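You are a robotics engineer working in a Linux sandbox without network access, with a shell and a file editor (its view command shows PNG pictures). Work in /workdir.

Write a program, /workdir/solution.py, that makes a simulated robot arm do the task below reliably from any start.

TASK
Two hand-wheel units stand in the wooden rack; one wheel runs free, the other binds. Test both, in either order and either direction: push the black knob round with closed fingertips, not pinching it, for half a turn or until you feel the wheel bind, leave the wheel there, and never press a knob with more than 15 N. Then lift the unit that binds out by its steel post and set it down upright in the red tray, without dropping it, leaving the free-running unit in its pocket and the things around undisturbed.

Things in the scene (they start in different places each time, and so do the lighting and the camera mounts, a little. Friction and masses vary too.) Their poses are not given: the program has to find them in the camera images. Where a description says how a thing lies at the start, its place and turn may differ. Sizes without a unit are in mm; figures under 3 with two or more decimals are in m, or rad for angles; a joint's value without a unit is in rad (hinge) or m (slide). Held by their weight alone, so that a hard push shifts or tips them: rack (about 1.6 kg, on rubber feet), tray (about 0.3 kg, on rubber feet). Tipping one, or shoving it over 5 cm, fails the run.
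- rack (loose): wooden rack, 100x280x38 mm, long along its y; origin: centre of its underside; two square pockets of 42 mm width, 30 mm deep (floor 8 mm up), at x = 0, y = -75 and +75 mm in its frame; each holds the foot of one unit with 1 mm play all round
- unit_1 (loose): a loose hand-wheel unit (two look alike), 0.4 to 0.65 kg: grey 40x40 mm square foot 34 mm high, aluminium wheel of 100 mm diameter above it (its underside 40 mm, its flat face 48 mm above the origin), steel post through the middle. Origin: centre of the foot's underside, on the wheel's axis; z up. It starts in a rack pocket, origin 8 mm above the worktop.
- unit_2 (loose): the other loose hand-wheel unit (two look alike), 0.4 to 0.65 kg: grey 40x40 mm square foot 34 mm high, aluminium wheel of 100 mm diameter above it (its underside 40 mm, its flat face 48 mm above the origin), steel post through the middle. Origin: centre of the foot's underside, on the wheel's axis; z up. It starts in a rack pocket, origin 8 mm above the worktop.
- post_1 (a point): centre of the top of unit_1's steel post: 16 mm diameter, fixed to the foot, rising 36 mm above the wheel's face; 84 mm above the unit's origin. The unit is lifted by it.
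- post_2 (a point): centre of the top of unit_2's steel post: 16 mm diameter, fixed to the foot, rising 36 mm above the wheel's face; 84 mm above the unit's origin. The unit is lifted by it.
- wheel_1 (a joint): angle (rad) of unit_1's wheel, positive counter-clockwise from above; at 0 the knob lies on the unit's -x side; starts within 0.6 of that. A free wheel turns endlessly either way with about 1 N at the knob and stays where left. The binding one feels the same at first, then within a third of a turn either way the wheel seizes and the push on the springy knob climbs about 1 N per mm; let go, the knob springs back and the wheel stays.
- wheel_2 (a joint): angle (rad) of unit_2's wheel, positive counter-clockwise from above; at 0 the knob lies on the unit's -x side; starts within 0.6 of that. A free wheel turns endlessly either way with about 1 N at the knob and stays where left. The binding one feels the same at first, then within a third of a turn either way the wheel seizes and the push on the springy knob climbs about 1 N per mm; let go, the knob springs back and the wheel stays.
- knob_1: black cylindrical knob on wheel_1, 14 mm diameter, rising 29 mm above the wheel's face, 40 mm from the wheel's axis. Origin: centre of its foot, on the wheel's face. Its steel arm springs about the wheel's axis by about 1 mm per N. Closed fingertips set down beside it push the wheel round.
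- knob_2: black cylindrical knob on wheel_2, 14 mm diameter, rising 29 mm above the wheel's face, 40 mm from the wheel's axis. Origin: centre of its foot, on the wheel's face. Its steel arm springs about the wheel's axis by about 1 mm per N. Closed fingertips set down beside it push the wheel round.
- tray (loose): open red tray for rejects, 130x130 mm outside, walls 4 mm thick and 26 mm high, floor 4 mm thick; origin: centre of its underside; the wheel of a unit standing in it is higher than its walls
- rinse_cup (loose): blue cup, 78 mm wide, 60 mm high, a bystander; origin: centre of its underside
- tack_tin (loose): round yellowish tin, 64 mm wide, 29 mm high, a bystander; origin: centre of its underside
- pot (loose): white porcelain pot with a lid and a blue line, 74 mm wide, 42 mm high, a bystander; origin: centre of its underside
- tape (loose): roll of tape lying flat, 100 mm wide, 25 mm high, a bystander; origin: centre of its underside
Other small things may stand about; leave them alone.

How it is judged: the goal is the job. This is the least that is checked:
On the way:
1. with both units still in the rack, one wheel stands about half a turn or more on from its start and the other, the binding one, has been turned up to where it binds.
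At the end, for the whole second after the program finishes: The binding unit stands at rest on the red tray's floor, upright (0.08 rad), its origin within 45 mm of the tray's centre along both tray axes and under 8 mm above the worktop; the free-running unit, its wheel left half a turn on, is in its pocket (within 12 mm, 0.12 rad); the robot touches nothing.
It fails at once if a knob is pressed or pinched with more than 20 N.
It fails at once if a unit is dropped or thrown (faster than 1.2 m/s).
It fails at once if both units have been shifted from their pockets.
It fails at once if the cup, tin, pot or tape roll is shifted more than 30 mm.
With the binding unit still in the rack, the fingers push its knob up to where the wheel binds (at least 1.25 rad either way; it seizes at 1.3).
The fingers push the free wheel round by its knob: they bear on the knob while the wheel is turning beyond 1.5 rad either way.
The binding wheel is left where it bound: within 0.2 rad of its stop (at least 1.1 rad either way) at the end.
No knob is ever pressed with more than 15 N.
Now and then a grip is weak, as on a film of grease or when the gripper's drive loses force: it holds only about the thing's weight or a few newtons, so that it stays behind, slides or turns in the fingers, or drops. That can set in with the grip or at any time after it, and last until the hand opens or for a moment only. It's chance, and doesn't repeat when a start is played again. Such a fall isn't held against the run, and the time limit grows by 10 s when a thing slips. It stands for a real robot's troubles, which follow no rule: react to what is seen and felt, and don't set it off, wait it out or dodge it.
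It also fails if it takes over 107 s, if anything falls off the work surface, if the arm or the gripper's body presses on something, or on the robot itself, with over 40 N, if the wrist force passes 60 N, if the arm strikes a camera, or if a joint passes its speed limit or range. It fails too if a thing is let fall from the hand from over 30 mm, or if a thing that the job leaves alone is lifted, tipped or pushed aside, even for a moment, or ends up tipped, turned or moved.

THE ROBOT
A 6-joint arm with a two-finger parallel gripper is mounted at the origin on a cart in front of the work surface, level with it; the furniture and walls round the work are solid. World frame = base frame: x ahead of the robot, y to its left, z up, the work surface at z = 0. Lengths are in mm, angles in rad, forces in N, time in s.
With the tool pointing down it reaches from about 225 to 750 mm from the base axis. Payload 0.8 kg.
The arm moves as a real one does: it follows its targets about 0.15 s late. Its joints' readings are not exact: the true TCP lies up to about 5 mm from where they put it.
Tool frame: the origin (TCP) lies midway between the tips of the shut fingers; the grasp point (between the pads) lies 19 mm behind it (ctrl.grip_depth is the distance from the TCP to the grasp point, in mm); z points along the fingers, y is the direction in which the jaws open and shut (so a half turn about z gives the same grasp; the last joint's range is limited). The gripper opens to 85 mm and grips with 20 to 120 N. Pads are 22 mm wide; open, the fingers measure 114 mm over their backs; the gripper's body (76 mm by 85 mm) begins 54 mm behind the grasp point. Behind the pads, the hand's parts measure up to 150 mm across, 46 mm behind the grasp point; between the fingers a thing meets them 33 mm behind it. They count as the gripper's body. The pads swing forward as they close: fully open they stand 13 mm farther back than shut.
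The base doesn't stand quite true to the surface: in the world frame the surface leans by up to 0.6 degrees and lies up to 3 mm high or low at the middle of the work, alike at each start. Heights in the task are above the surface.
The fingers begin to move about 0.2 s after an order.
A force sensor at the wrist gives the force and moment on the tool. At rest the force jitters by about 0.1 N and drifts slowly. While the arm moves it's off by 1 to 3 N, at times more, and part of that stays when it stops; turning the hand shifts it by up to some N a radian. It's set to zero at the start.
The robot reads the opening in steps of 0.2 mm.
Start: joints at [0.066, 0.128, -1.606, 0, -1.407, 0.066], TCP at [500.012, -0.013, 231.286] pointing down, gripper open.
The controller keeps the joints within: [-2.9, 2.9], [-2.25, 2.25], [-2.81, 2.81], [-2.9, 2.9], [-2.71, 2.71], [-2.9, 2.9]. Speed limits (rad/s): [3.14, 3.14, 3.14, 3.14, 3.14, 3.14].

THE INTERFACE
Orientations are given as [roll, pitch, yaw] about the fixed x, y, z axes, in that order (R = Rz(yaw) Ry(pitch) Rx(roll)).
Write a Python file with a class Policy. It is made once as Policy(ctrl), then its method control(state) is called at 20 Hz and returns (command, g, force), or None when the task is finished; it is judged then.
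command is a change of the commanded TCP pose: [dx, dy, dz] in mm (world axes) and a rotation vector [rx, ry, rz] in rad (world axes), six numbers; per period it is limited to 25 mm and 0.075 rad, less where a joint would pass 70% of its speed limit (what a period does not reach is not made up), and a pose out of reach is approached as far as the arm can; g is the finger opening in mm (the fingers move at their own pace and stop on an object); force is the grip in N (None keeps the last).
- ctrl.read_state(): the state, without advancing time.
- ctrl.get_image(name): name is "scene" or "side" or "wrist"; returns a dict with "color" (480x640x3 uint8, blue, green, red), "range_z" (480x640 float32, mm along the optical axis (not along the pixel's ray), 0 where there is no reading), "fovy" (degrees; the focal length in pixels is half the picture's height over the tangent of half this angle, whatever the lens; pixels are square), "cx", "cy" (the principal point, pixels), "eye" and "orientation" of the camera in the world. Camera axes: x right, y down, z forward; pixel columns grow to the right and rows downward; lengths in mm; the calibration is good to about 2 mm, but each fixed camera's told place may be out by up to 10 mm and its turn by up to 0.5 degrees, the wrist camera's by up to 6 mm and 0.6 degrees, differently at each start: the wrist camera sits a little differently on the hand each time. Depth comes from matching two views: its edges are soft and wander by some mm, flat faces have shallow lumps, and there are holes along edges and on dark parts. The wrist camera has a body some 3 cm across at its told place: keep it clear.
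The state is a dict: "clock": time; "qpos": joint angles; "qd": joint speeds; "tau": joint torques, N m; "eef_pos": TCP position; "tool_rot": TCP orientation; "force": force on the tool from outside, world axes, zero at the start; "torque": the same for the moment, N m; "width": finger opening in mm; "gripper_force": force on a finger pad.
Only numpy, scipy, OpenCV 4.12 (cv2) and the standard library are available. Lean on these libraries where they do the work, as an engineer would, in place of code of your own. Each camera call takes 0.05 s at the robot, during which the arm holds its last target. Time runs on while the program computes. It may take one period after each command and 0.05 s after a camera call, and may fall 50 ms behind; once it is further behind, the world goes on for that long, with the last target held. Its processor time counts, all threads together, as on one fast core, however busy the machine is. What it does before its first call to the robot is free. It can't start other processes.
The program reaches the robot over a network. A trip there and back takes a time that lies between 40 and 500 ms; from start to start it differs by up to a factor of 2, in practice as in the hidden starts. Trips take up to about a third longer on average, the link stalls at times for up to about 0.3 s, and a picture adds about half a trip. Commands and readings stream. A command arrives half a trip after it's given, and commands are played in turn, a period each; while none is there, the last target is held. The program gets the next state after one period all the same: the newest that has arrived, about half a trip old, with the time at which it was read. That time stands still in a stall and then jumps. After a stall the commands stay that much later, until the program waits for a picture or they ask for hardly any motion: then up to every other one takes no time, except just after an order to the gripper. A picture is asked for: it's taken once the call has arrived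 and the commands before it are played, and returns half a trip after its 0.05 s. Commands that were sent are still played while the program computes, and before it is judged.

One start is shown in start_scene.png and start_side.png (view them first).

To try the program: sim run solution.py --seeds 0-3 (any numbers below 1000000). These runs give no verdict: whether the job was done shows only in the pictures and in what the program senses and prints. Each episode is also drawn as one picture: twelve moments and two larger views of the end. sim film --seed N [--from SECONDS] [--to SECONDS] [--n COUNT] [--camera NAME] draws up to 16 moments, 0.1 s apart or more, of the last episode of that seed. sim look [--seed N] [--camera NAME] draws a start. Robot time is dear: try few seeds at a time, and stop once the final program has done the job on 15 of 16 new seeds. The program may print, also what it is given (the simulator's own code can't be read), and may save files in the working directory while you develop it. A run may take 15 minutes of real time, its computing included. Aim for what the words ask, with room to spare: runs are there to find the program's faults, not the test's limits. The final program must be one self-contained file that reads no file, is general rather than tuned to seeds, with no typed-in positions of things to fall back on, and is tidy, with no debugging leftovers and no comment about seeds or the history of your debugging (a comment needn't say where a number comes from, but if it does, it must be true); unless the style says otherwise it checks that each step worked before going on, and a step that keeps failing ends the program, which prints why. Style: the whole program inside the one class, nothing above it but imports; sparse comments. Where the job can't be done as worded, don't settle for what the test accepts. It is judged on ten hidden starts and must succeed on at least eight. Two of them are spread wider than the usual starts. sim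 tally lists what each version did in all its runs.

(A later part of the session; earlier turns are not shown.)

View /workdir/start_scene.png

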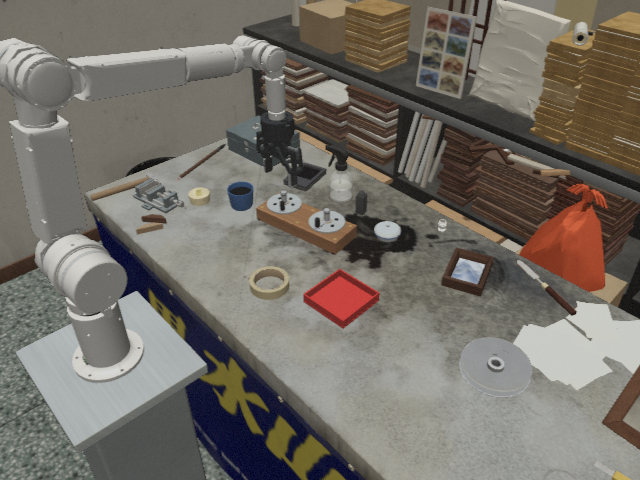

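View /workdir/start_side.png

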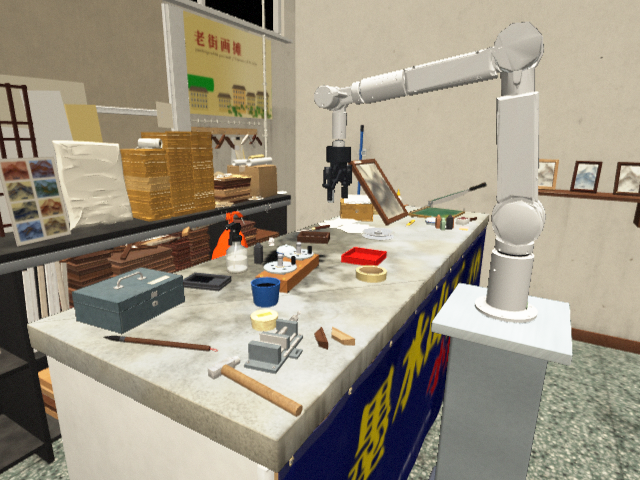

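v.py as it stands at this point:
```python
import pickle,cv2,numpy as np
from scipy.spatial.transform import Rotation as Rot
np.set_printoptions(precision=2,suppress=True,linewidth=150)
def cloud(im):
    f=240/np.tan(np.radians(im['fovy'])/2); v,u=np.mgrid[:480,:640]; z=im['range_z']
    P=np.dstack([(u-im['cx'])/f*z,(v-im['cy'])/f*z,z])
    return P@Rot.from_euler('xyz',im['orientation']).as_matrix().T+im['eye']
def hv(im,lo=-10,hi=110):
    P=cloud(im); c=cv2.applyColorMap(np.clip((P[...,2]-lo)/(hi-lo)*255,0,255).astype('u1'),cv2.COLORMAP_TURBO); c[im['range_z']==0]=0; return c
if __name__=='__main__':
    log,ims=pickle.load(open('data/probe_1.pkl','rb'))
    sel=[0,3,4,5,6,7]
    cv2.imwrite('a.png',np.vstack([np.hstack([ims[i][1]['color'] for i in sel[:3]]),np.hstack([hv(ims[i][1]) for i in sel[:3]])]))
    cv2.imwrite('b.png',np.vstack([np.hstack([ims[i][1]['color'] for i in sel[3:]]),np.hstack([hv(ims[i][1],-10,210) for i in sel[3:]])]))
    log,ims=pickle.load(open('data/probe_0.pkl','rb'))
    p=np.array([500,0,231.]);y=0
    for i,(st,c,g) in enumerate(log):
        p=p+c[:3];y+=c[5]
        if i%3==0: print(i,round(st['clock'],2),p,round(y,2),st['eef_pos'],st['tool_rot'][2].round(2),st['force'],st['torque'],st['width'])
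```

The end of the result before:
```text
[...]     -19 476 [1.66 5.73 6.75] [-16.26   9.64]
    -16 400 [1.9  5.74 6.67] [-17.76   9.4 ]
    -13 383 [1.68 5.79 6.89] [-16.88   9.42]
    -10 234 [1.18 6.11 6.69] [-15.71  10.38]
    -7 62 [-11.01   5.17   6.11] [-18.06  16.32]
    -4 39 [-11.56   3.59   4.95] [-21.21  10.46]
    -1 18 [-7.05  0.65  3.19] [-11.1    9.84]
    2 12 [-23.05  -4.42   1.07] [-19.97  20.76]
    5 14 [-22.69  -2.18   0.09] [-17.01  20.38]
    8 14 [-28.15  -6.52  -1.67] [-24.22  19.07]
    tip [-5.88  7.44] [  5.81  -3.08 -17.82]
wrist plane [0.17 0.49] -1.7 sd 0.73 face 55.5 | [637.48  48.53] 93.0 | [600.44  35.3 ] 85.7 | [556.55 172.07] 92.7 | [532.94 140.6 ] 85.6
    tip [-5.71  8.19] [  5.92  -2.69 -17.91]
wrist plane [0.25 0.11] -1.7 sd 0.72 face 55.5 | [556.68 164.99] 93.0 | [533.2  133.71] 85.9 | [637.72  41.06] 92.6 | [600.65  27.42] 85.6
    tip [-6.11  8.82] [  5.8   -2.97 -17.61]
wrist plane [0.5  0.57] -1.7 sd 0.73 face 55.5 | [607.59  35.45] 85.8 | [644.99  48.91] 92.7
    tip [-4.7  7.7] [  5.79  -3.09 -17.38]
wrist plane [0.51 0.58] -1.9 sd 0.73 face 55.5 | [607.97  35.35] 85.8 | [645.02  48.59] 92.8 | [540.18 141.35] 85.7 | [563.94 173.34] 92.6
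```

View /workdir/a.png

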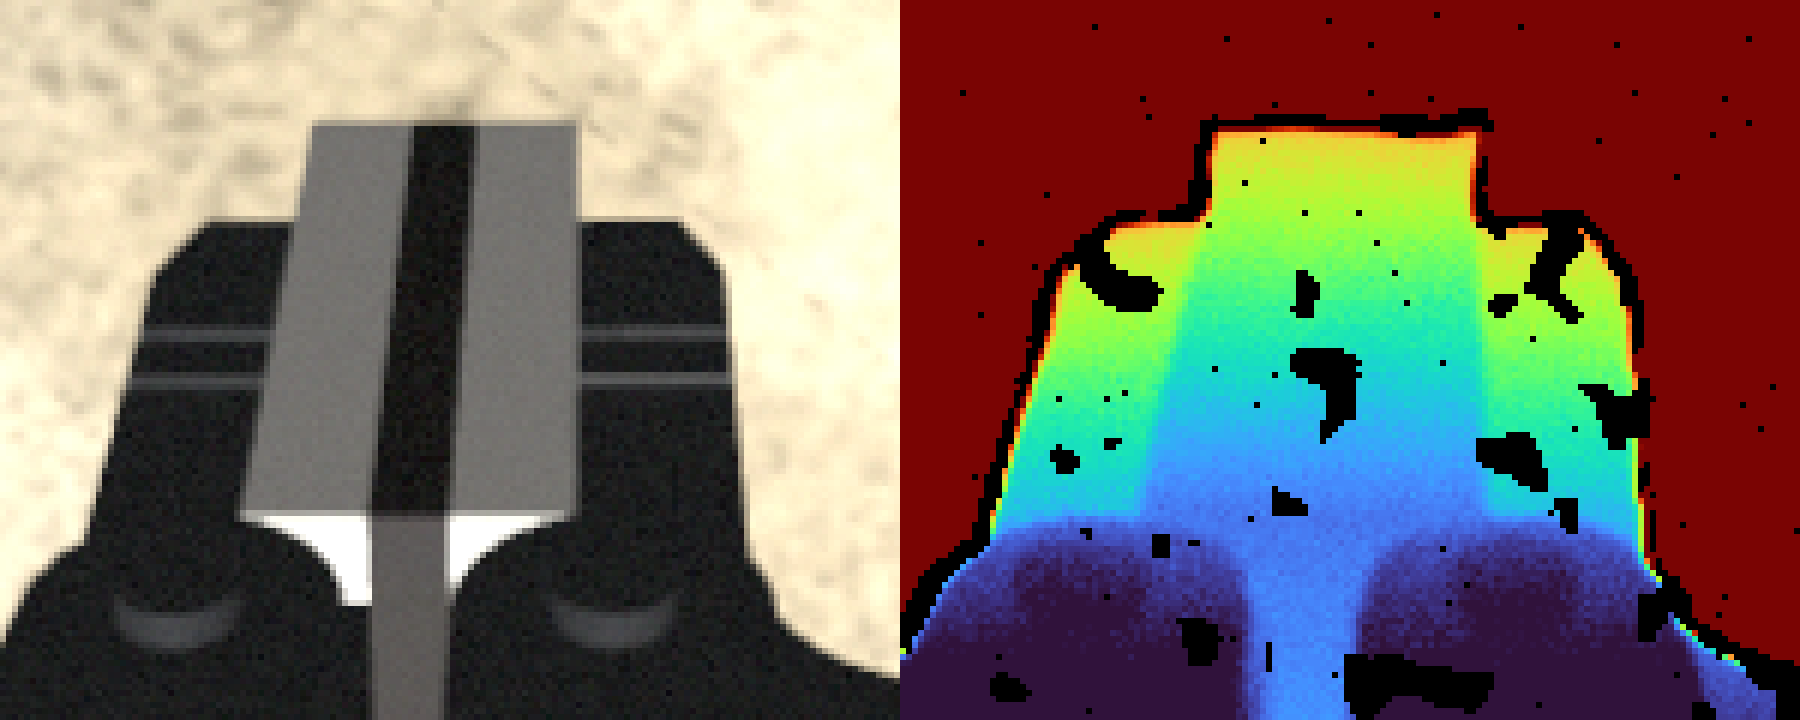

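```bash
cd /workdir; cat > an2.py <<'E'
from v import *
out=[]
for k in range(3):
    log,ims=pickle.load(open(f'data/probe_{k}.pkl','rb'))
    for n,im,st in ims[3:7]:
        z=im['range_z']; R=Rot.from_euler('xyz',st['tool_rot']).as_matrix()
        T=(cloud(im)-st['eef_pos'])@R
        q=T[(z>0)&(abs(T[...,2]+21)<7)&(abs(T[...,1])<18)&(abs(T[...,0]-11)<14)]
        x=np.percentile(q[:,0],75); q=q[abs(q[:,0]-x)<1.5]; x=np.median(q[:,0]); ys=np.percentile(q[:,1],[3,97]);y=ys.mean()
        one=dict(im,range_z=np.ones_like(z)); e=(im['eye']-st['eef_pos'])@R; D=(cloud(one)-im['eye'])@R
        t=(x-e[0])/D[...,0]; H=e+D*t[...,None]
        s=(t>0)&(abs(H[...,1]-y)<4)&(abs(H[...,2])<18)
        zz=H[...,2][s]; far=z[s]>t[s]+25; on=abs(z[s]-t[s])<4
        o=np.argsort(zz); a=zz[o][np.argmax(np.cumsum(np.where(far[o],-1,1)))]; b=zz[o][np.argmax(np.cumsum(np.where(on[o],1,-1)))]
        g=im['color'].astype(float).sum(2); s2=(t>0)&(abs(H[...,1]-y)<1)&(abs(H[...,2])<18); zz=H[...,2][s2];o=np.argsort(zz);c=zz[o][np.argmax(np.cumsum(np.where(g[s2][o]<90,1,-1)))]
        print(k,round(x,2),ys,round(y,2),a,b,c)
    M=np.zeros((500,400,3),'u1')
    for j in (1,0):
        im=ims[j][1];P=cloud(im);ok=(im['range_z']>0)&(P[...,2]<230);q=P[ok];o=np.argsort(q[:,2]);q=q[o]
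        i=((q[:,0]-200)/2).astype(int);jj=((500-q[:,1])/2).astype(int);g=(i>=0)&(i<399)&(jj>=0)&(jj<499)
        col=cv2.applyColorMap(np.clip(q[g,2]*1.2+15,0,255).astype('u1')[:,None],cv2.COLORMAP_TURBO)[:,0]
        for d in (0,1): M[jj[g]+d,i[g]]=col;M[jj[g],i[g]+d]=col
    M[::50]=90;M[:,::50]=90
    out.append(cv2.resize(M,None,fx=1.5,fy=1.5))
    P=cloud(ims[0][1]);m=(P[...,0]>700)&(P[...,0]<880)&(abs(P[...,1]-150)<150)&(P[...,2]>90)&(P[...,2]<260);print(np.percentile(P[m],[1,50,99],axis=0))
cv2.imwrite('a.png',np.hstack(out))
E
python3 an2.py
```

View /workdir/a.png

```text
0 4.25 [-4.73  7.42] 1.35 -2.603194637545755 -4.527047840091257 -3.891634045681883
0 4.35 [-4.73  7.61] 1.44 -2.824681959421895 -4.739443670286789 -4.108215582171567
0 4.3 [-4.65  7.62] 1.48 -2.703292096251573 -4.6266463188712805 -3.9932339497759415
0 4.29 [-4.7   7.37] 1.33 -3.252743171212188 -4.5289211067063775 -1.9521339297851057
[[787.05 107.18  90.63]
 [801.36 122.73 125.56]
 [844.74 235.34 168.59]]
1 9.25 [-5.29  6.86] 0.79 -6.381208929842501 -8.941980065028503 -7.67693914270194
1 9.22 [-5.42  6.83] 0.7 -6.9771765751469275 -8.265621531363792 -7.625115638162271
1 9.21 [-5.42  7.06] 0.82 -6.974470665654906 -8.254355079968207 -7.6205168731335675
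1 9.26 [-5.25  6.9 ] 0.82 -7.620562197449146 -8.89082560732183 15.895755443084965
[[730.47  97.02  90.44]
 [798.83 112.75 124.82]
 [840.63 292.79 166.01]]
2 6.35 [-9.48  2.75] -3.37 -5.301443625067321 -7.200339009658052 -5.945147023578642
2 6.4 [-9.65  2.77] -3.44 -5.394914613326648 -6.678547385107265 -6.038341977343066
2 6.44 [-9.59  2.9 ] -3.34 -4.743964611427913 -6.656685416955639 -6.028446096398824
2 6.31 [-9.66  2.8 ] -3.43 -5.192870771153963 -6.463963288562866 -5.824824228238555
[[790.99  99.57  90.56]
 [805.03 113.62 130.89]
 [850.75 209.49 168.31]]
```

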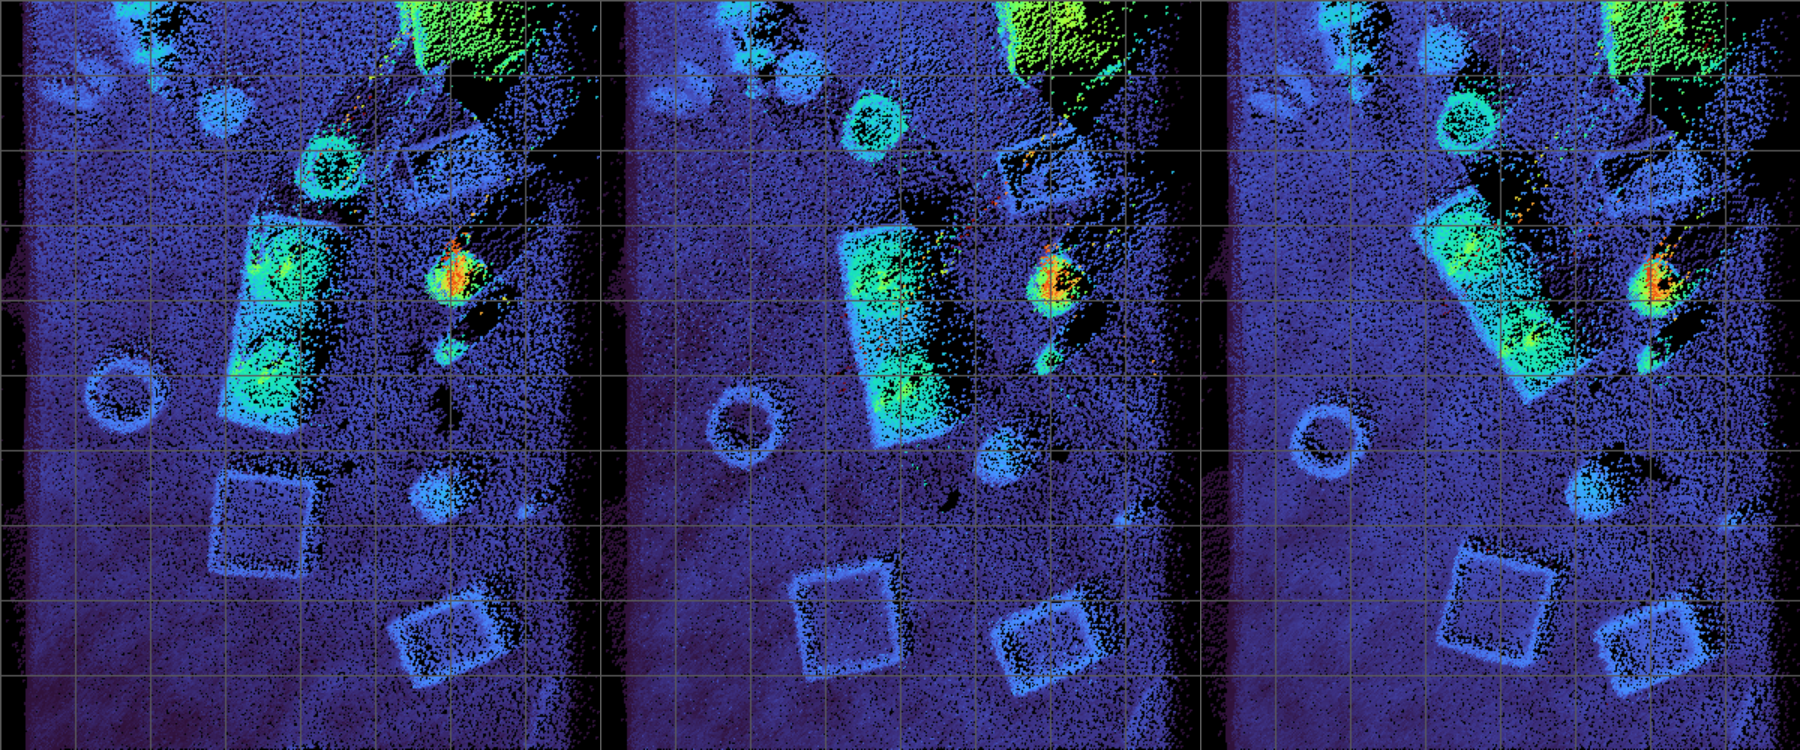

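```bash
cd /workdir; cat > solution.py <<'E'
from types import SimpleNamespace

import cv2
import numpy as np
from scipy.spatial import cKDTree
from scipy.spatial.transform import Rotation


class Policy:
    """Tests both hand-wheels by feel and puts the binding unit in the tray.

    The steps are generators that yield once per control period. A pose is
    [x, y, z, tilt about x, tilt about y, yaw]; with no tilt the tool points down.
    """

    PERIOD = 0.05
    UP = np.array([0.0, 0.0, 1.0])

    RACK_TOP = 38.0
    UNIT_SPACING = 150.0
    FACE_IN_RACK = 56.0
    FACE_HEIGHT = 48.0
    POST_HEIGHT = 36.0
    WHEEL_RADIUS = 50.0
    KNOB_ORBIT = 40.0
    KNOB_RADIUS = 7.0
    PAD_HALF_WIDTH = 11.0

    TIP_CLEARANCE = 10.0  # fingertips above the wheel's face
    HOVER = 55.0  # fingertips above the post between steps
    RUN_UP = 8.0  # gap to the knob before a push
    HALF_TURN = np.pi + 0.15
    PUSH_BUDGET = 6.5  # N beyond the running force
    BIND_FORCE = 4.5
    YAW_RANGE = 2.75
    OPENING = 32.0

    def __init__(self, ctrl):
        self.ctrl = ctrl
        self.state = None
        self.forces = []
        self.pose = None
        self.sent = None
        self.opening = 0.0
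        self.grip_force = 40.0
        self.camera_error = np.zeros(3)
        self.script = self.run()

    def control(self, state):
        if self.state is None:
            self.pose = np.r_[state["eef_pos"], 0.0, 0.0, state["tool_rot"][2]]
            self.sent = self.pose[:3].copy(), self.rotation(self.pose)
        if self.state is None or state["clock"] > self.state["clock"]:
            self.forces.append(np.array(state["force"]))
        self.state = state
        try:
            next(self.script)
        except StopIteration:
            return None
        except RuntimeError as error:
            print(f"Stopped at {state['clock']:.1f} s: {error}")
            return None
        position, rotation = self.sent
        shift = self.limit(self.pose[:3] - position, 24.0)
        turn = self.limit((self.rotation(self.pose) * rotation.inv()).as_rotvec(), 0.074)
        self.sent = position + shift, Rotation.from_rotvec(turn) * rotation
        return np.r_[shift, turn], self.opening, self.grip_force

    # The job

    def run(self):
        units, tray_guess, clutter = yield from self.survey()
        tray = yield from self.inspect_tray(tray_guess)
        units.sort(key=lambda unit: np.linalg.norm(unit.top - tray))
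        binding, free, offset = [], [], np.zeros(3)
        for rough in units:
            unit = yield from self.inspect(rough.top + offset)
            offset = unit.top - rough.top
            unit, binds = yield from self.test_wheel(unit)
            (binding if binds else free).append(unit)
        if len(binding) != 1:
            raise RuntimeError(f"{len(binding)} wheels bind, expected exactly one")
        obstacles = self.obstacles(clutter + offset * [1, 1, 0], binding[0], free[0], tray)
        yield from self.reject(binding[0], free[0], tray, obstacles)
        print("Done: the binding unit stands in the tray.")

    def survey(self):
        for _ in range(3):
            points, colours = self.cloud("scene")
            near = (points[:, 0] > 220) & (np.hypot(*points[:, :2].T) < 880)
            points, colours = points[near], colours[near]
            points[:, 2] = self.heights(points)
            level = abs(points[:, 2] - self.FACE_IN_RACK) < 7
            units = self.find_wheels(points[level & self.is_grey(colours)], upright=True)
            pairs = [[a, b] for i, a in enumerate(units) for b in units[:i]
                     if abs(np.linalg.norm(a.top - b.top) - self.UNIT_SPACING) < 20]
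            tray = self.find_tray(points, colours)
            if pairs and tray is not None:
                return pairs[0], tray, points[(points[:, 2] > 12) & (points[:, 2] < 200)]
            yield from self.move(self.shifted([-40, 0, 60]))
        raise RuntimeError("the scene camera does not show both wheels and the tray")

    def inspect_tray(self, guess):
        for height in (220, 260, 300):
            yield from self.move(np.r_[guess[0] - 30, guess[1], height, 0, 0, 0])
            yield from self.fingers(0.0)
            image = self.ctrl.get_image("wrist")
            if self.calibrate(image):
                tray = self.find_tray(*self.cloud("wrist", image))
                if tray is not None:
                    return tray
        raise RuntimeError("the wrist camera does not show the fingertips and the tray")

    def inspect(self, top, axis=UP, yaw=None):
        """Measures a unit closely from above its expected post top."""
        for _ in range(4):
            pose = self.pose_along(top + axis * self.HOVER, axis, self.pose[5] if yaw is None else yaw)
            pose[:3] -= self.rotation(pose).apply([38, 0, 0])
            pose[5] = self.reachable_yaw(pose[5], top)
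            yield from self.move(pose)
            unit = self.measure_unit(self.cloud("wrist")[0], top, axis)
            if unit is None:
                continue
            if unit.knob is not None and np.linalg.norm(unit.top - top) < 20:
                return unit
            top, axis = unit.top, unit.axis
        raise RuntimeError("cannot make out a unit's post and knob")

    def test_wheel(self, unit):
        start, turned = self.bearing(unit.knob), 0.0
        sense = min((1, -1), key=lambda s: self.push_plan(unit, s, self.HALF_TURN).cost)
        for _ in range(4):
            pushed, resistance = yield from self.push_knob(unit, sense, self.HALF_TURN - turned)
            unit = yield from self.inspect(unit.top)
            expected = turned + pushed
            turned = expected + self.wrap(sense * (self.bearing(unit.knob) - start) - expected)
            print(f"Wheel at {unit.top[:2].round()}: turned {turned:.2f} rad, resistance {resistance:.1f} N")
            if turned >= np.pi:
                return unit, False
            if resistance > 3.5 and 0.5 < turned < 2.3 and 0 < expected - turned < 0.5:
                return unit, True
        raise RuntimeError("a wheel neither binds nor goes half a turn round")

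    def push_plan(self, unit, sense, angle):
        """Poses that keep a flat side of the shut pads square behind the knob."""
        arc = np.arange(-self.RUN_UP, angle * self.KNOB_ORBIT, 0.05)
        bearings = self.bearing(unit.knob) + sense * arc / self.KNOB_ORBIT
        plans = []
        for flip in np.pi * np.arange(-2, 3):
            wanted = bearings + sense * np.pi / 2 + flip
            yaw = self.reachable_yaw(wanted, unit.top)
            cost = 20 * abs(yaw - wanted).max() + abs(yaw[0] - self.pose[5])
            plans.append((cost, flip, yaw))
        cost, flip, yaw = min(plans, key=lambda plan: plan[0])
        ahead = self.heading(yaw - flip)
        tips = (unit.top + self.KNOB_ORBIT * self.heading(bearings)
                - (self.PAD_HALF_WIDTH + self.KNOB_RADIUS) * ahead
                - (self.POST_HEIGHT - self.TIP_CLEARANCE) * self.UP)
        poses = np.c_[tips, np.zeros((len(arc), 2)), yaw]
        tangents = sense * self.heading(bearings + np.pi / 2)
        return SimpleNamespace(cost=cost, arc=arc, poses=poses, tangents=tangents)

    def push_knob(self, unit, sense, angle):
        """Returns the angle pushed through and the force released on backing off."""
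        plan = self.push_plan(unit, sense, angle)
        last = len(plan.arc) - 1
        per_mm = 1 / (plan.arc[1] - plan.arc[0])
        above = plan.poses[0].copy()
        above[2] = unit.top[2] + 15
        yield from self.move(above)
        if not (yield from self.approach(plan.poses[0])):
            yield from self.move(above)
            return 0.0, 0.0
        yield from self.wait(0.2)
        rest = self.force(4)
        target, places, loads = 0, [], []
        deadline = self.state["clock"] + 35
        while self.state["clock"] < deadline:
            place = np.argmin(np.linalg.norm(plan.poses[:target + 1, :3] - self.state["eef_pos"], axis=1))
            load = (rest - self.force(3)) @ plan.tangents[place]
            places.append(place)
            loads.append(load)
            # The sensor wanders, so the load is compared with that a little way back.
            earlier = np.array(loads)[abs(np.array(places) - place + 19 * per_mm) < 8 * per_mm]
            excess = load - (np.median(earlier) if len(earlier) else 0.5)
            if excess > self.BIND_FORCE or load > 9.0 or place > last - per_mm:
                break
            # At 1 N/mm, travel ordered but not yet felt counts against the force budget.
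            room = self.PUSH_BUDGET - max(excess, 0.0) - (target - place) / per_mm
            target = min(last, target + int(np.clip(0.5 * room, 0.0, 0.75) * per_mm))
            self.pose = plan.poses[target].copy()
            yield
        yield from self.wait(0.5)
        pressed = self.force(4)
        back = max(0, target - int(14 * per_mm))
        for index in range(target, back, -int(per_mm)):
            self.pose = plan.poses[index].copy()
            yield
        yield from self.settle()
        yield from self.wait(0.15)
        resistance = (self.force(4) - pressed) @ plan.tangents[target]
        yield from self.move(self.shifted([0, 0, above[2] - self.pose[2]]), settle=False)
        return plan.arc[target] / self.KNOB_ORBIT, resistance

    def reject(self, unit, other, tray, obstacles):
        for _ in range(5):
            unit = yield from self.inspect(unit.top, unit.axis, self.grasp_yaw(unit))
            if self.stands_in_tray(unit, tray):
                return
            load = yield from self.pick(unit)
            if load is not None:
                yield from self.carry(load, tray, obstacles)
            place = np.array(self.state["eef_pos"]) if load is None else load.last_held
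            yield from self.fingers(self.OPENING)
            yield from self.move(self.shifted(self.rotation(self.pose).apply([0, 0, -45])), settle=False)
            unit = yield from self.search(place, other)
        unit = yield from self.inspect(unit.top, unit.axis, self.grasp_yaw(unit))
        if not self.stands_in_tray(unit, tray):
            raise RuntimeError("the binding unit keeps slipping or missing the tray")

    def search(self, place, other):
        for height in (190, 280, 350):
            yaw = self.reachable_yaw(self.pose[5], place)
            eye = place - 25 * self.heading(yaw)
            yield from self.move(np.r_[eye[:2], height, 0, 0, yaw])
            points, colours = self.cloud("wrist")
            keep = (self.is_grey(colours) & (points[:, 2] > 15) & (points[:, 2] < 140)
                    & (np.linalg.norm((points - place)[:, :2], axis=1) < 0.7 * height)
                    & (np.linalg.norm((points - other.top)[:, :2], axis=1) > self.WHEEL_RADIUS + 5))
            for wheel in self.find_wheels(points[keep], upright=False):
                return self.measure_unit(points, wheel.top, wheel.axis) or wheel
        raise RuntimeError("the binding unit is lost from sight")

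    def stands_in_tray(self, unit, tray):
        foot = unit.top - (self.FACE_HEIGHT + self.POST_HEIGHT) * unit.axis - tray
        return unit.axis[2] == 1.0 and np.hypot(*foot[:2]) < 36 and abs(foot[2]) < 6

    def grasp_yaw(self, unit):
        """Jaws across the knob's arm, or level if the unit has toppled."""
        if unit.axis[2] < 0.9:
            along = self.bearing(unit.axis)
        elif unit.knob is not None:
            along = self.bearing(unit.knob)
        else:
            along = self.pose[5]
        yaws = along + np.pi * np.arange(-2, 3)
        yaws = yaws[abs(yaws - self.bearing(unit.top)) < 2.2]
        return yaws[np.argmin(abs(yaws - self.pose[5]))]

    def pick(self, unit):
        """Grips the post and raises the unit a little; None if it does not come along."""
        self.opening = self.OPENING
        yaw = self.grasp_yaw(unit)
        yield from self.move(self.pose_along(unit.top + 12 * unit.axis, unit.axis, yaw))
        yield from self.fingers(self.OPENING)
        depth = self.POST_HEIGHT - self.TIP_CLEARANCE + 2
        grasp = self.pose_along(unit.top - depth * unit.axis, unit.axis, yaw)
        if not (yield from self.approach(grasp)):
            print("The fingers met something on the way to the post.")
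            return None
        yield from self.wait(0.2)
        empty = self.force(4)
        self.grip_force = 80.0
        yield from self.fingers(0.0)
        if not 12 < self.state["width"] < 20:
            print("The fingers missed the post.")
            return None
        yield from self.relax(empty)
        seated = self.pose.copy()
        gap = self.wheel_gap()
        yield from self.move(self.shifted(14 * unit.axis), speed=40)
        lifted_gap = self.wheel_gap()
        if gap is None or lifted_gap is None or lifted_gap > gap + 2.5:
            print("The unit slid in the fingers; gripping again.")
            if gap is not None and lifted_gap is not None:
                slide = min(lifted_gap - gap, 14)
                yield from self.set_down(seated[2] + slide * unit.axis[2], empty)
            return None
        weight = max(3.9, empty[2] - self.force(4)[2])
        return SimpleNamespace(gap=lifted_gap, empty=empty, weight=weight, last_held=self.pose[:3].copy())

    def relax(self, empty):
        """Gives way sideways until the grip no longer strains the unit in its pocket."""
        for _ in range(5):
            strain = (self.force(3) - empty) * [1, 1, 0]
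            if np.linalg.norm(strain) < 3.0:
                return
            self.pose = self.shifted(self.limit(0.08 * strain, 0.8))
            yield from self.wait(0.5)

    def carry(self, load, tray, obstacles):
        """Takes the unit to the tray, or stops where it slips; the hand may open afterwards."""
        route, clearance = self.plan_route(self.pose[:2], tray[:2], obstacles)
        yaw = self.reachable_yaw(self.pose[5], tray)

        def cruise():
            return tray[2] + clearance + self.FACE_HEIGHT + load.gap

        raised = self.pose.copy()
        raised[2] = max(cruise(), raised[2])
        if not (yield from self.haul(raised, load, 60)):
            return
        for point in [self.pose[:2].copy(), *route]:
            if not (yield from self.haul(np.r_[point, cruise(), 0, 0, yaw], load, 150)):
                return
        load.gap = self.wheel_gap()
        if load.gap is not None:
            yield from self.set_down(tray[2] + self.FACE_HEIGHT + load.gap, load.empty)

    def haul(self, goal, load, speed):
        """Moves while watching the grip; False once the unit is no longer carried."""
        def slipping():
            if self.state["width"] < 10 or self.force(3)[2] - load.empty[2] > -0.35 * load.weight:
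                return True
            load.last_held = np.array(self.state["eef_pos"])
            return False

        for _ in range(4):
            if (yield from self.move(goal, speed, stop=slipping)):
                return True
            yield from self.settle()
            gap = self.wheel_gap()
            if gap is None:
                print("The unit slipped out of the fingers.")
                return False
            slide, load.gap = gap - load.gap, gap
            if slide > 2.5 and slipping():
                print("The unit slid down and rests on something.")
                return False
            if slide > 2.5:
                goal = goal + np.r_[0, 0, slide, 0, 0, 0]
            else:
                load.empty = self.force(4) + load.weight * self.UP
        raise RuntimeError("the load on the hand keeps changing")

    def set_down(self, touchdown, empty):
        """Lowers the hand until the unit's weight is borne, expected at height touchdown."""
        if self.pose[2] > touchdown + 4:
            yield from self.move(self.shifted([0, 0, touchdown + 4 - self.pose[2]]), speed=60)
        yield from self.wait(0.15)
        hanging = min(self.force(4)[2], empty[2] - 1.5)
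        deadline = self.state["clock"] + 6
        while (self.force(2)[2] < hanging + 3.0 and self.pose[2] > touchdown - 5
               and self.state["clock"] < deadline):
            if self.state["eef_pos"][2] - self.pose[2] < 1.5:
                self.pose = self.shifted([0, 0, -0.15])
            yield

    # Route planning

    def obstacles(self, clutter, unit, other, tray):
        """Points [x, y, height] of whatever stands about, the free unit included."""
        along = (unit.top - other.top) * [1, 1, 0]
        along /= np.linalg.norm(along)
        local = clutter - (unit.top + other.top) / 2
        rack = (abs(local @ along) < 155) & (abs(local @ np.cross(self.UP, along)) < 70)
        in_tray = (np.linalg.norm((clutter - tray)[:, :2], axis=1) < 100) & (clutter[:, 2] < 34)
        rim = other.top + self.WHEEL_RADIUS * self.heading(np.linspace(-np.pi, np.pi, 40))
        rim[:, 2] = self.FACE_IN_RACK + self.POST_HEIGHT
        return np.vstack([self.thin(clutter[~rack & ~in_tray], 8.0), rim])

    def plan_route(self, start, end, obstacles):
        """A low route with at most one bend, and the height of the foot above the tray's floor."""
        grid = np.mgrid[-280:281:20, -280:281:20].reshape(2, -1).T + (start + end) / 2
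        reach = np.hypot(*grid.T)
        bends = np.vstack([(start + end) / 2, grid[(reach > 280) & (reach < 720) & (grid[:, 0] > 280)]])
        share = np.linspace(0, 1, 20)[:, None]
        paths = np.concatenate([start + share * (bends[:, None] - start),
                                bends[:, None] + share * (end - bends[:, None])], axis=1)
        steps = np.linalg.norm(np.diff(paths, axis=1), axis=2)
        cost = np.ones_like(steps)
        for height, berth, weight in ((12, 55, 0.15), (32, 45, 1.0), (70, 70, 2.0)):
            tree = cKDTree(obstacles[obstacles[:, 2] > height, :2])
            distance = tree.query(paths[:, 1:], distance_upper_bound=berth)[0]
            cost += weight * np.maximum(0, berth - distance)
        total = (cost * steps).sum(axis=1)
        total[0] -= 20
        best = np.argmin(total)
        distance = cKDTree(paths[best]).query(obstacles[:, :2])[0]
        under_foot = obstacles[distance < 36, 2].max(initial=self.RACK_TOP)
        under_wheel = obstacles[distance < 58, 2].max(initial=0) - 40
        return [bends[best], end] if best else [end], max(under_foot, under_wheel) + 8

    # Motion

    def move(self, goal, speed=300.0, stop=None, settle=True):
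        """A straight move with eased ends; False if stop() cut it short."""
        start = self.pose.copy()
        change = goal - start
        distance, angle = np.linalg.norm(change[:3]), np.linalg.norm(change[3:])
        cruise = max(distance / speed, angle / 1.35)
        if cruise > 1e-3:
            ramp = np.hanning(9)
            profile = np.convolve(np.ones(int(np.ceil(cruise / self.PERIOD))), ramp[1:-1])
            for share in np.cumsum(profile) / profile.sum():
                if stop and stop():
                    return False
                self.pose = start + share * change
                yield
        if settle:
            yield from self.settle()
        return not (stop and stop())

    def approach(self, goal):
        """A slow move that should touch nothing; backs away and returns False if it does."""
        start, rest = self.pose.copy(), self.force(3)

        def touched():
            return np.linalg.norm(self.force(2) - rest) > 7.0

        if (yield from self.move(goal, speed=45, stop=touched)):
            return True
        yield from self.move(start)
        return False

    def settle(self):
        for _ in range(3):
            deadline = self.state["clock"] + 1.6
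            while self.state["clock"] < deadline:
                position = np.array(self.state["eef_pos"])
                rotation = Rotation.from_euler("xyz", self.state["tool_rot"])
                miss = np.linalg.norm(position - self.pose[:3])
                twist = (rotation.inv() * self.rotation(self.pose)).magnitude()
                if miss < 0.8 and twist < 0.01:
                    return
                yield
            if miss < 3.0 and twist < 0.03:
                return
            # Motion clipped by the controller is not made up, so order the rest again.
            self.sent = position, rotation
        raise RuntimeError(f"the arm cannot reach {self.pose[:3].round()}")

    def fingers(self, opening):
        """Orders an opening and waits until the fingers are there or held by something."""
        self.opening = opening
        first = width = self.state["width"]
        since = self.state["clock"]
        while abs(self.state["width"] - opening) > 1.5:
            if abs(self.state["width"] - width) > 0.5:
                width, since = self.state["width"], self.state["clock"]
            if self.state["clock"] - since > (0.3 if width != first else 2.0):
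                break
            yield
        if opening > 0 and self.state["width"] < opening - 5:
            raise RuntimeError("the fingers do not open")

    def wait(self, seconds):
        end = self.state["clock"] + seconds
        while self.state["clock"] < end:
            yield

    def force(self, samples):
        return np.mean(self.forces[-samples:], axis=0)

    def shifted(self, shift):
        return self.pose + np.r_[shift, 0, 0, 0]

    def pose_along(self, position, axis, yaw):
        tilt = np.cross(self.UP, axis)[:2]
        return np.r_[position, tilt / np.sinc(np.arccos(axis[2]) / np.pi), yaw]

    def reachable_yaw(self, yaw, place):
        middle = self.bearing(place)
        return np.clip(yaw, middle - self.YAW_RANGE, middle + self.YAW_RANGE)

    @staticmethod
    def rotation(pose):
        return Rotation.from_rotvec([pose[3], pose[4], 0]) * Rotation.from_euler("xyz", [np.pi, 0, pose[5]])

    # Vision

    @staticmethod
    def rays(image):
        """World direction of each pixel, scaled to unit depth."""
        rows, columns = image["range_z"].shape
        focal = rows / 2 / np.tan(np.radians(image["fovy"]) / 2)
        right, down, ahead = Rotation.from_euler("xyz", image["orientation"]).as_matrix().T.astype("f4")
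        u = ((np.arange(columns) - image["cx"]) / focal).astype("f4")
        v = ((np.arange(rows) - image["cy"]) / focal).astype("f4")
        return u[None, :, None] * right + (v[:, None, None] * down + ahead)

    def cloud(self, name, image=None):
        """World points and their colours, without smeared edges or the hand itself."""
        image = image or self.ctrl.get_image(name)
        depth, kernel = image["range_z"], np.ones((3, 3), np.uint8)
        spread = cv2.dilate(depth, kernel) - cv2.erode(np.where(depth > 0, depth, np.float32(1e5)), kernel)
        valid = (depth > 0) & (spread < 0.025 * depth)
        points = self.rays(image)[valid] * depth[valid, None] + np.asarray(image["eye"])
        colours = image["color"][valid]
        if name != "wrist":
            return points, colours
        tool = self.rotation(self.pose)
        points -= tool.apply(self.camera_error)
        beyond = (points - self.pose[:3]) @ tool.apply(self.UP) > 3
        return points[beyond], colours[beyond]

    def calibrate(self, image):
        """Finds the wrist camera's offset from where it shows the shut pads."""
        tool = self.rotation(self.pose).as_matrix()
        depth = image["range_z"]
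        eye = (np.asarray(image["eye"]) - self.pose[:3]) @ tool
        rays = self.rays(image).reshape(-1, 3) @ tool
        depth = depth.ravel()
        points = (eye + rays * depth[:, None])[(depth > 0) & (depth < 200)]
        pads = points[np.all(abs(points - [self.PAD_HALF_WIDTH, 0, -21]) < [15, 20, 6], axis=1)]
        if len(pads) < 200:
            return False
        side = pads[abs(pads[:, 0] - np.percentile(pads[:, 0], 75)) < 1.5]
        x, y = np.median(side[:, 0]), np.percentile(side[:, 1], [3, 97]).mean()
        # Follow the pads' side towards the tip until the depth no longer lies on it.
        on_side = (x - eye[0]) / np.minimum(rays[:, 0], -1e-6)
        hits = eye + rays * on_side[:, None]
        strip = np.flatnonzero((abs(hits[:, 1] - y) < 4) & (abs(hits[:, 2]) < 20))
        strip = strip[np.argsort(hits[strip, 2])]
        behind = depth[strip] - on_side[strip]
        edges = [hits[strip[np.argmax(np.cumsum(np.where(pad, 1, -1)))], 2]
                 for pad in (abs(behind) < 4, behind < 25)]
        self.camera_error = np.array([x - self.PAD_HALF_WIDTH, y, np.mean(edges)])
        return np.linalg.norm(self.camera_error) < 16

    def heights(self, points):
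        """Heights above the worktop, which is fitted to the points."""
        table = points[abs(points[:, 2]) < 25][::10]
        for tolerance in (10, 6, 4, 3):
            centre, normal = self.fit_plane(table)
            table = table[abs((table - centre) @ normal) < tolerance]
        return (points - centre) @ normal

    def find_tray(self, points, colours):
        """Centre of the tray's floor, or None."""
        blue, green, red = colours.astype(float).T
        is_red = (red > 40) & (red > 1.9 * green) & (green - blue < 0.14 * (red - blue))
        points = points[is_red & (points[:, 2] < 40) & (points[:, 2] > -20)]
        if len(points) < 300:
            return None
        points = points[np.linalg.norm(points - self.densest(points, 70), axis=1) < 115]
        centre, size, _ = cv2.minAreaRect(points[:, :2].astype("f4"))
        floor = points[np.linalg.norm(points[:, :2] - centre, axis=1) < 35, 2]
        if min(size) < 105 or max(size) > 165 or len(floor) < 20:
            return None
        return np.r_[centre, np.median(floor)]

    def find_wheels(self, points, upright):
        """Flat discs of a wheel's size, best first, as rough units."""
        points = self.thin(points, 4.0)
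        found = []
        for centre in points[::len(points) // 60 + 1]:
            axis = self.UP
            for step, radius in enumerate((14, 30, 65, 65, 60, 55, 55)):
                offsets = points - centre
                flat = abs(offsets @ axis) < (np.inf if step == 0 else 5 if upright else 3)
                distance = np.linalg.norm(offsets, axis=1)
                disc = points[flat & (distance < radius)]
                if len(disc) < 8:
                    break
                centre, normal = self.fit_plane(disc)
                axis = self.UP if upright else normal
            else:
                inside, outside = (len(self.thin(area - np.outer((area - centre) @ axis, axis), 8.0))
                                   for area in (disc, points[flat & (distance > 60) & (distance < 75)]))
                found.append((inside - outside, centre, axis))
        wheels = []
        for score, centre, axis in sorted(found, key=lambda item: -item[0]):
            top = centre + self.POST_HEIGHT * axis
            if score > 85 and axis[2] > 0.3 and all(np.linalg.norm(top - w.top) > 60 for w in wheels):
                wheels.append(SimpleNamespace(top=top, axis=axis, knob=None))
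        return wheels

    def measure_unit(self, points, top, axis):
        """Post top, axis and knob offset of the unit expected at top, or None."""
        centre = top - self.POST_HEIGHT * axis
        points = points[np.linalg.norm(points - centre, axis=1) < 95]
        face = points[np.linalg.norm(points - centre, axis=1) < self.WHEEL_RADIUS][::5]
        for tolerance in (12, 6, 3, 2, 2):
            face = face[abs((face - centre) @ axis) < tolerance]
            if len(face) < 100:
                return None
            middle, axis = self.fit_plane(face)
            centre = centre + axis * ((middle - centre) @ axis)
        rise = (points - centre) @ axis
        flat = points - np.outer(rise, axis)
        cap = flat[(abs(rise - self.POST_HEIGHT) < 3) & (np.linalg.norm(flat - centre, axis=1) < 45)]
        if len(cap) < 60:
            return None
        centre = self.round_centre(cap)
        cap = flat[(abs(rise - 28) < 4) & (abs(np.linalg.norm(flat - centre, axis=1) - self.KNOB_ORBIT) < 10)]
        knob = self.round_centre(cap) - centre if len(cap) > 40 else None
        if knob is not None and abs(np.linalg.norm(knob) - self.KNOB_ORBIT) > 4:
            knob = None
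        top = centre + self.POST_HEIGHT * axis
        return SimpleNamespace(top=top, axis=self.UP if axis[2] > np.cos(0.06) else axis, knob=knob)

    def wheel_gap(self):
        """Distance from the fingertips to the face of the wheel held, or None if none is."""
        points = self.rotation(self.pose).inv().apply(self.cloud("wrist")[0] - self.pose[:3])
        radius = np.hypot(*points[:, :2].T)
        face = points[(radius > 18) & (radius < 44) & (points[:, 2] < self.POST_HEIGHT + 10)]
        if len(face) < 1000 or self.ctrl.read_state()["width"] < 10:
            return None
        face = face[abs(face[:, 2] - np.median(face[:, 2])) < 8]
        for tolerance in (3, 1.5, 1.5):
            centre, normal = self.fit_plane(face)
            face = face[abs((face - centre) @ normal) < tolerance]
        return centre @ normal / normal[2]

    def round_centre(self, points):
        cluster = points[np.linalg.norm(points - self.densest(points, 8), axis=1) < 12]
        return self.thin(cluster, 1.0).mean(axis=0)

    @staticmethod
    def densest(points, radius):
        sample = points[::len(points) // 300 + 1]
        counts = cKDTree(sample).query_ball_point(sample, radius, return_length=True)
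        return sample[counts >= 0.9 * counts.max()][0] if len(sample) < 2 else sample[np.argmax(counts)]

    @staticmethod
    def thin(points, cell):
        """One point per occupied cell."""
        keys = np.floor(points / cell).astype(np.int64) @ [1, 1 << 20, 1 << 40]
        return points[np.unique(keys, return_index=True)[1]]

    @staticmethod
    def fit_plane(points):
        centre = points.mean(axis=0)
        normal = np.linalg.eigh((points - centre).T @ (points - centre))[1][:, 0]
        return centre, normal if normal[2] > 0 else -normal

    @staticmethod
    def is_grey(colours):
        brightest = colours.max(axis=1)
        return (brightest > 45) & (colours.min(axis=1) > 0.65 * brightest)

    # Geometry

    @staticmethod
    def bearing(vector):
        return np.arctan2(vector[1], vector[0])

    @staticmethod
    def heading(angle):
        return np.stack([np.cos(angle), np.sin(angle), np.zeros_like(angle)], axis=-1)

    @staticmethod
    def wrap(angle):
        return (angle + np.pi) % (2 * np.pi) - np.pi

    @staticmethod
    def limit(vector, length):
        return vector * length / max(np.linalg.norm(vector), length)
E
sed -i 's/return sample\[counts >= 0.9.*/return sample[np.argmax(counts)]/' solution.py
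cat > off.py <<'E'
from v import *
import time
from solution import Policy
class C:
    def get_image(s,n): return s.im
for k in range(3):
    log,ims=pickle.load(open(f'data/probe_{k}.pkl','rb'))
    c=C();p=Policy(c);c.im=ims[0][1];t=time.time()
    try: next(p.survey())
    except StopIteration as e: u,tr,cl=e.value
    print([x.top for x in u],tr,len(cl),time.time()-t)
    for n,im,st in ims[3:7]:
        p.pose=np.r_[st['eef_pos'],0,0,st['tool_rot'][2]]; c.im=im;t=time.time()
        print(' cal',p.calibrate(im),p.camera_error,time.time()-t);t=time.time()
        pts,col=p.cloud('wrist')
        for x in u:
            m=p.measure_unit(pts,x.top,p.UP)
            if m: print('    ',m.top,m.axis,m.knob, time.time()-t)
        t=time.time();print('     W',[(w.top,w.axis) for w in p.find_wheels(pts[p.is_grey(col)&(pts[:,2]>15)],False)],time.time()-t)
    t=time.time();ob=p.obstacles(cl,u[0],u[1],tr);print(p.plan_route(u[0].top[:2],tr[:2],ob));ob=p.obstacles(cl,u[1],u[0],tr);print(p.plan_route(u[1].top[:2],tr[:2],ob),time.time()-t)
E
OMP_NUM_THREADS=1 python3 off.py
```

```text
[array([548.33, -13.11,  90.45]), array([574.87, 129.17,  91.98])] [ 557.73 -200.75    2.53] 10370 0.07029271125793457
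 cal True [-6.75  1.43 -3.57] 0.024116992950439453
     [560.36 -15.44  84.68] [0. 0. 1.] [-37.83  10.21   0.12] 0.04121279716491699
     [585.22 130.39  84.95] [0. 0. 1.] [-39.48  -0.66   0.04] 0.05244112014770508
     W [(array([587.83, 130.83,  84.52]), array([-0., -0.,  1.])), (array([563.46, -14.7 ,  84.24]), array([-0.,  0.,  1.]))] 0.050595760345458984
 cal True [-6.65  1.41 -3.78] 0.019201993942260742
     [559.98 -14.97  84.44] [0. 0. 1.] [-38.45   9.64   0.07] 0.03782796859741211
     [585.   130.98  84.67] [0. 0. 1.] [-39.87  -0.93   0.02] 0.05124545097351074
     W [(array([563.85, -13.54,  84.09]), array([0., 0., 1.])), (array([588.14, 131.49,  84.34]), array([-0.01, -0.  ,  1.  ]))] 0.05130410194396973
 cal True [-6.7   1.49 -3.66] 0.015628576278686523
     [583.74 133.05  85.2 ] [0. 0. 1.] [-38.93  -1.27  -0.12] 0.04717683792114258
     W [(array([585.12, 135.02,  84.75]), array([-0.01, -0.01,  1.  ]))] 0.04273867607116699
 cal True [-6.71  1.35 -3.88] 0.01409292221069336
     [558.28 -15.64  83.61] [0. 0. 1.] [-37.96  10.15   0.36] 0.03828120231628418
     [582.8  130.52  84.69] [0. 0. 1.] None 0.05126786231994629
     W [(array([589.56, 122.17,  84.25]), array([ 0.01, -0.01,  1.  ])), (array([560.58,  -5.79,  84.06]), array([-0., -0.,  1.]))] 0.04639077186584473
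([array([ 557.73, -200.75])], np.float64(46.0))
([array([706.3 ,   4.21]), array([ 557.73, -200.75])], np.float64(46.0)) 0.03402066230773926
[array([570.71, 114.01,  92.89]), array([601.8 , -27.65,  90.78])] [ 536.25 -324.43    1.92] 10895 0.05393052101135254
 cal True [-1.74  0.82 -7.69] 0.024504661560058594
     [582.58 122.69  84.06] [0. 0. 1.] [-37.55 -12.13   0.12] 0.03630208969116211
     [611.62 -22.04  82.71] [0. 0. 1.] [-35.26 -18.88   0.04] 0.047426700592041016
     W [(array([585.17, 124.23,  84.09]), array([-0., -0.,  1.])), (array([613.71, -19.57,  83.36]), array([-0.  , -0.01,  1.  ]))] 0.04998159408569336
 cal True [-1.78  0.79 -7.62] 0.016266584396362305
     [582.26 122.55  84.12] [0. 0. 1.] [-37.4  -11.73   0.07] 0.036977529525756836
     [611.63 -22.75  82.74] [0. 0. 1.] [-34.88 -18.18   0.06] 0.049805402755737305
     W [(array([585.35, 123.31,  84.1 ]), array([-0.  , -0.01,  1.  ])), (array([612.27, -18.67,  83.33]), array([-0.  , -0.01,  1.  ]))] 0.04944968223571777
 cal True [-1.79  0.83 -7.61] 0.014012813568115234
     [580.86 123.62  83.76] [0. 0. 1.] [-37.41 -11.94   0.27] 0.03682351112365723
     W [(array([582.63, 124.9 ,  83.87]), array([-0., -0.,  1.])), (array([615.51,  -7.63,  83.53]), array([-0., -0.,  1.]))] 0.04936408996582031
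 cal True [-1.74  0.84 -8.26] 0.01731276512145996
     [581.59 121.66  83.83] [0. 0. 1.] [-37.69 -14.14  -0.15] 0.03790903091430664
     [611.12 -20.18  82.53] [0. 0. 1.] None 0.04855012893676758
     W [(array([589.28, 113.81,  83.84]), array([-0.  , -0.01,  1.  ]))] 0.04384732246398926
([array([473.48,  14.79]), array([ 536.25, -324.43])], np.float64(46.0))
([array([ 536.25, -324.43])], np.float64(46.0)) 0.02740955352783203
[array([551.76, 168.98,  90.52]), array([637.13,  37.83,  91.04])] [ 597.59 -308.06    1.8 ] 10647 0.051961421966552734
 cal True [-4.65 -3.38 -6.25] 0.023339033126831055
     [561.45 169.63  84.19] [0. 0. 1.] [-24.08 -32.21  -0.09] 0.03618979454040527
     [642.12  45.09  83.35] [0. 0. 1.] [-36.37 -13.02   0.14] 0.04725933074951172
     W [(array([564.57, 171.5 ,  84.11]), array([-0., -0.,  1.])), (array([634.03,  47.19,  83.87]), array([-0., -0.,  1.]))] 0.048766136169433594
 cal True [-4.61 -3.46 -6.02] 0.020803451538085938
     [561.38 168.61  84.39] [0. 0. 1.] [-23.45 -31.44  -0.11] 0.0389714241027832
     [642.28  45.35  83.54] [0. 0. 1.] [-36.88 -13.27   0.21] 0.05207395553588867
     W [(array([565.41, 170.3 ,  84.17]), array([-0., -0.,  1.])), (array([629.43,  47.18,  83.95]), array([-0.  , -0.01,  1.  ]))] 0.0486297607421875
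 cal True [-4.57 -3.35 -5.67] 0.01563262939453125
     [560.08 169.55  84.21] [0. 0. 1.] [-23.22 -31.15   0.18] 0.0402066707611084
     [641.45  45.1   84.28] [0. 0. 1.] [-37.18 -13.13   0.06] 0.05242347717285156
     W [(array([642.35,  49.77,  83.93]), array([-0.,  0.,  1.])), (array([561.08, 163.49,  84.22]), array([-0., -0.,  1.]))] 0.04861950874328613
 cal True [-4.7  -3.44 -5.81] 0.015208244323730469
     [642.16  43.71  84.35] [0. 0. 1.] [-37.58 -13.6   -0.18] 0.04655957221984863
     W [(array([642.51,  41.68,  84.23]), array([-0.01, -0.  ,  1.  ]))] 0.04431581497192383
([array([494.67,  -9.54]), array([ 597.59, -308.06])], np.float64(46.0))
([array([ 597.59, -308.06])], np.float64(46.0)) 0.030477046966552734
```

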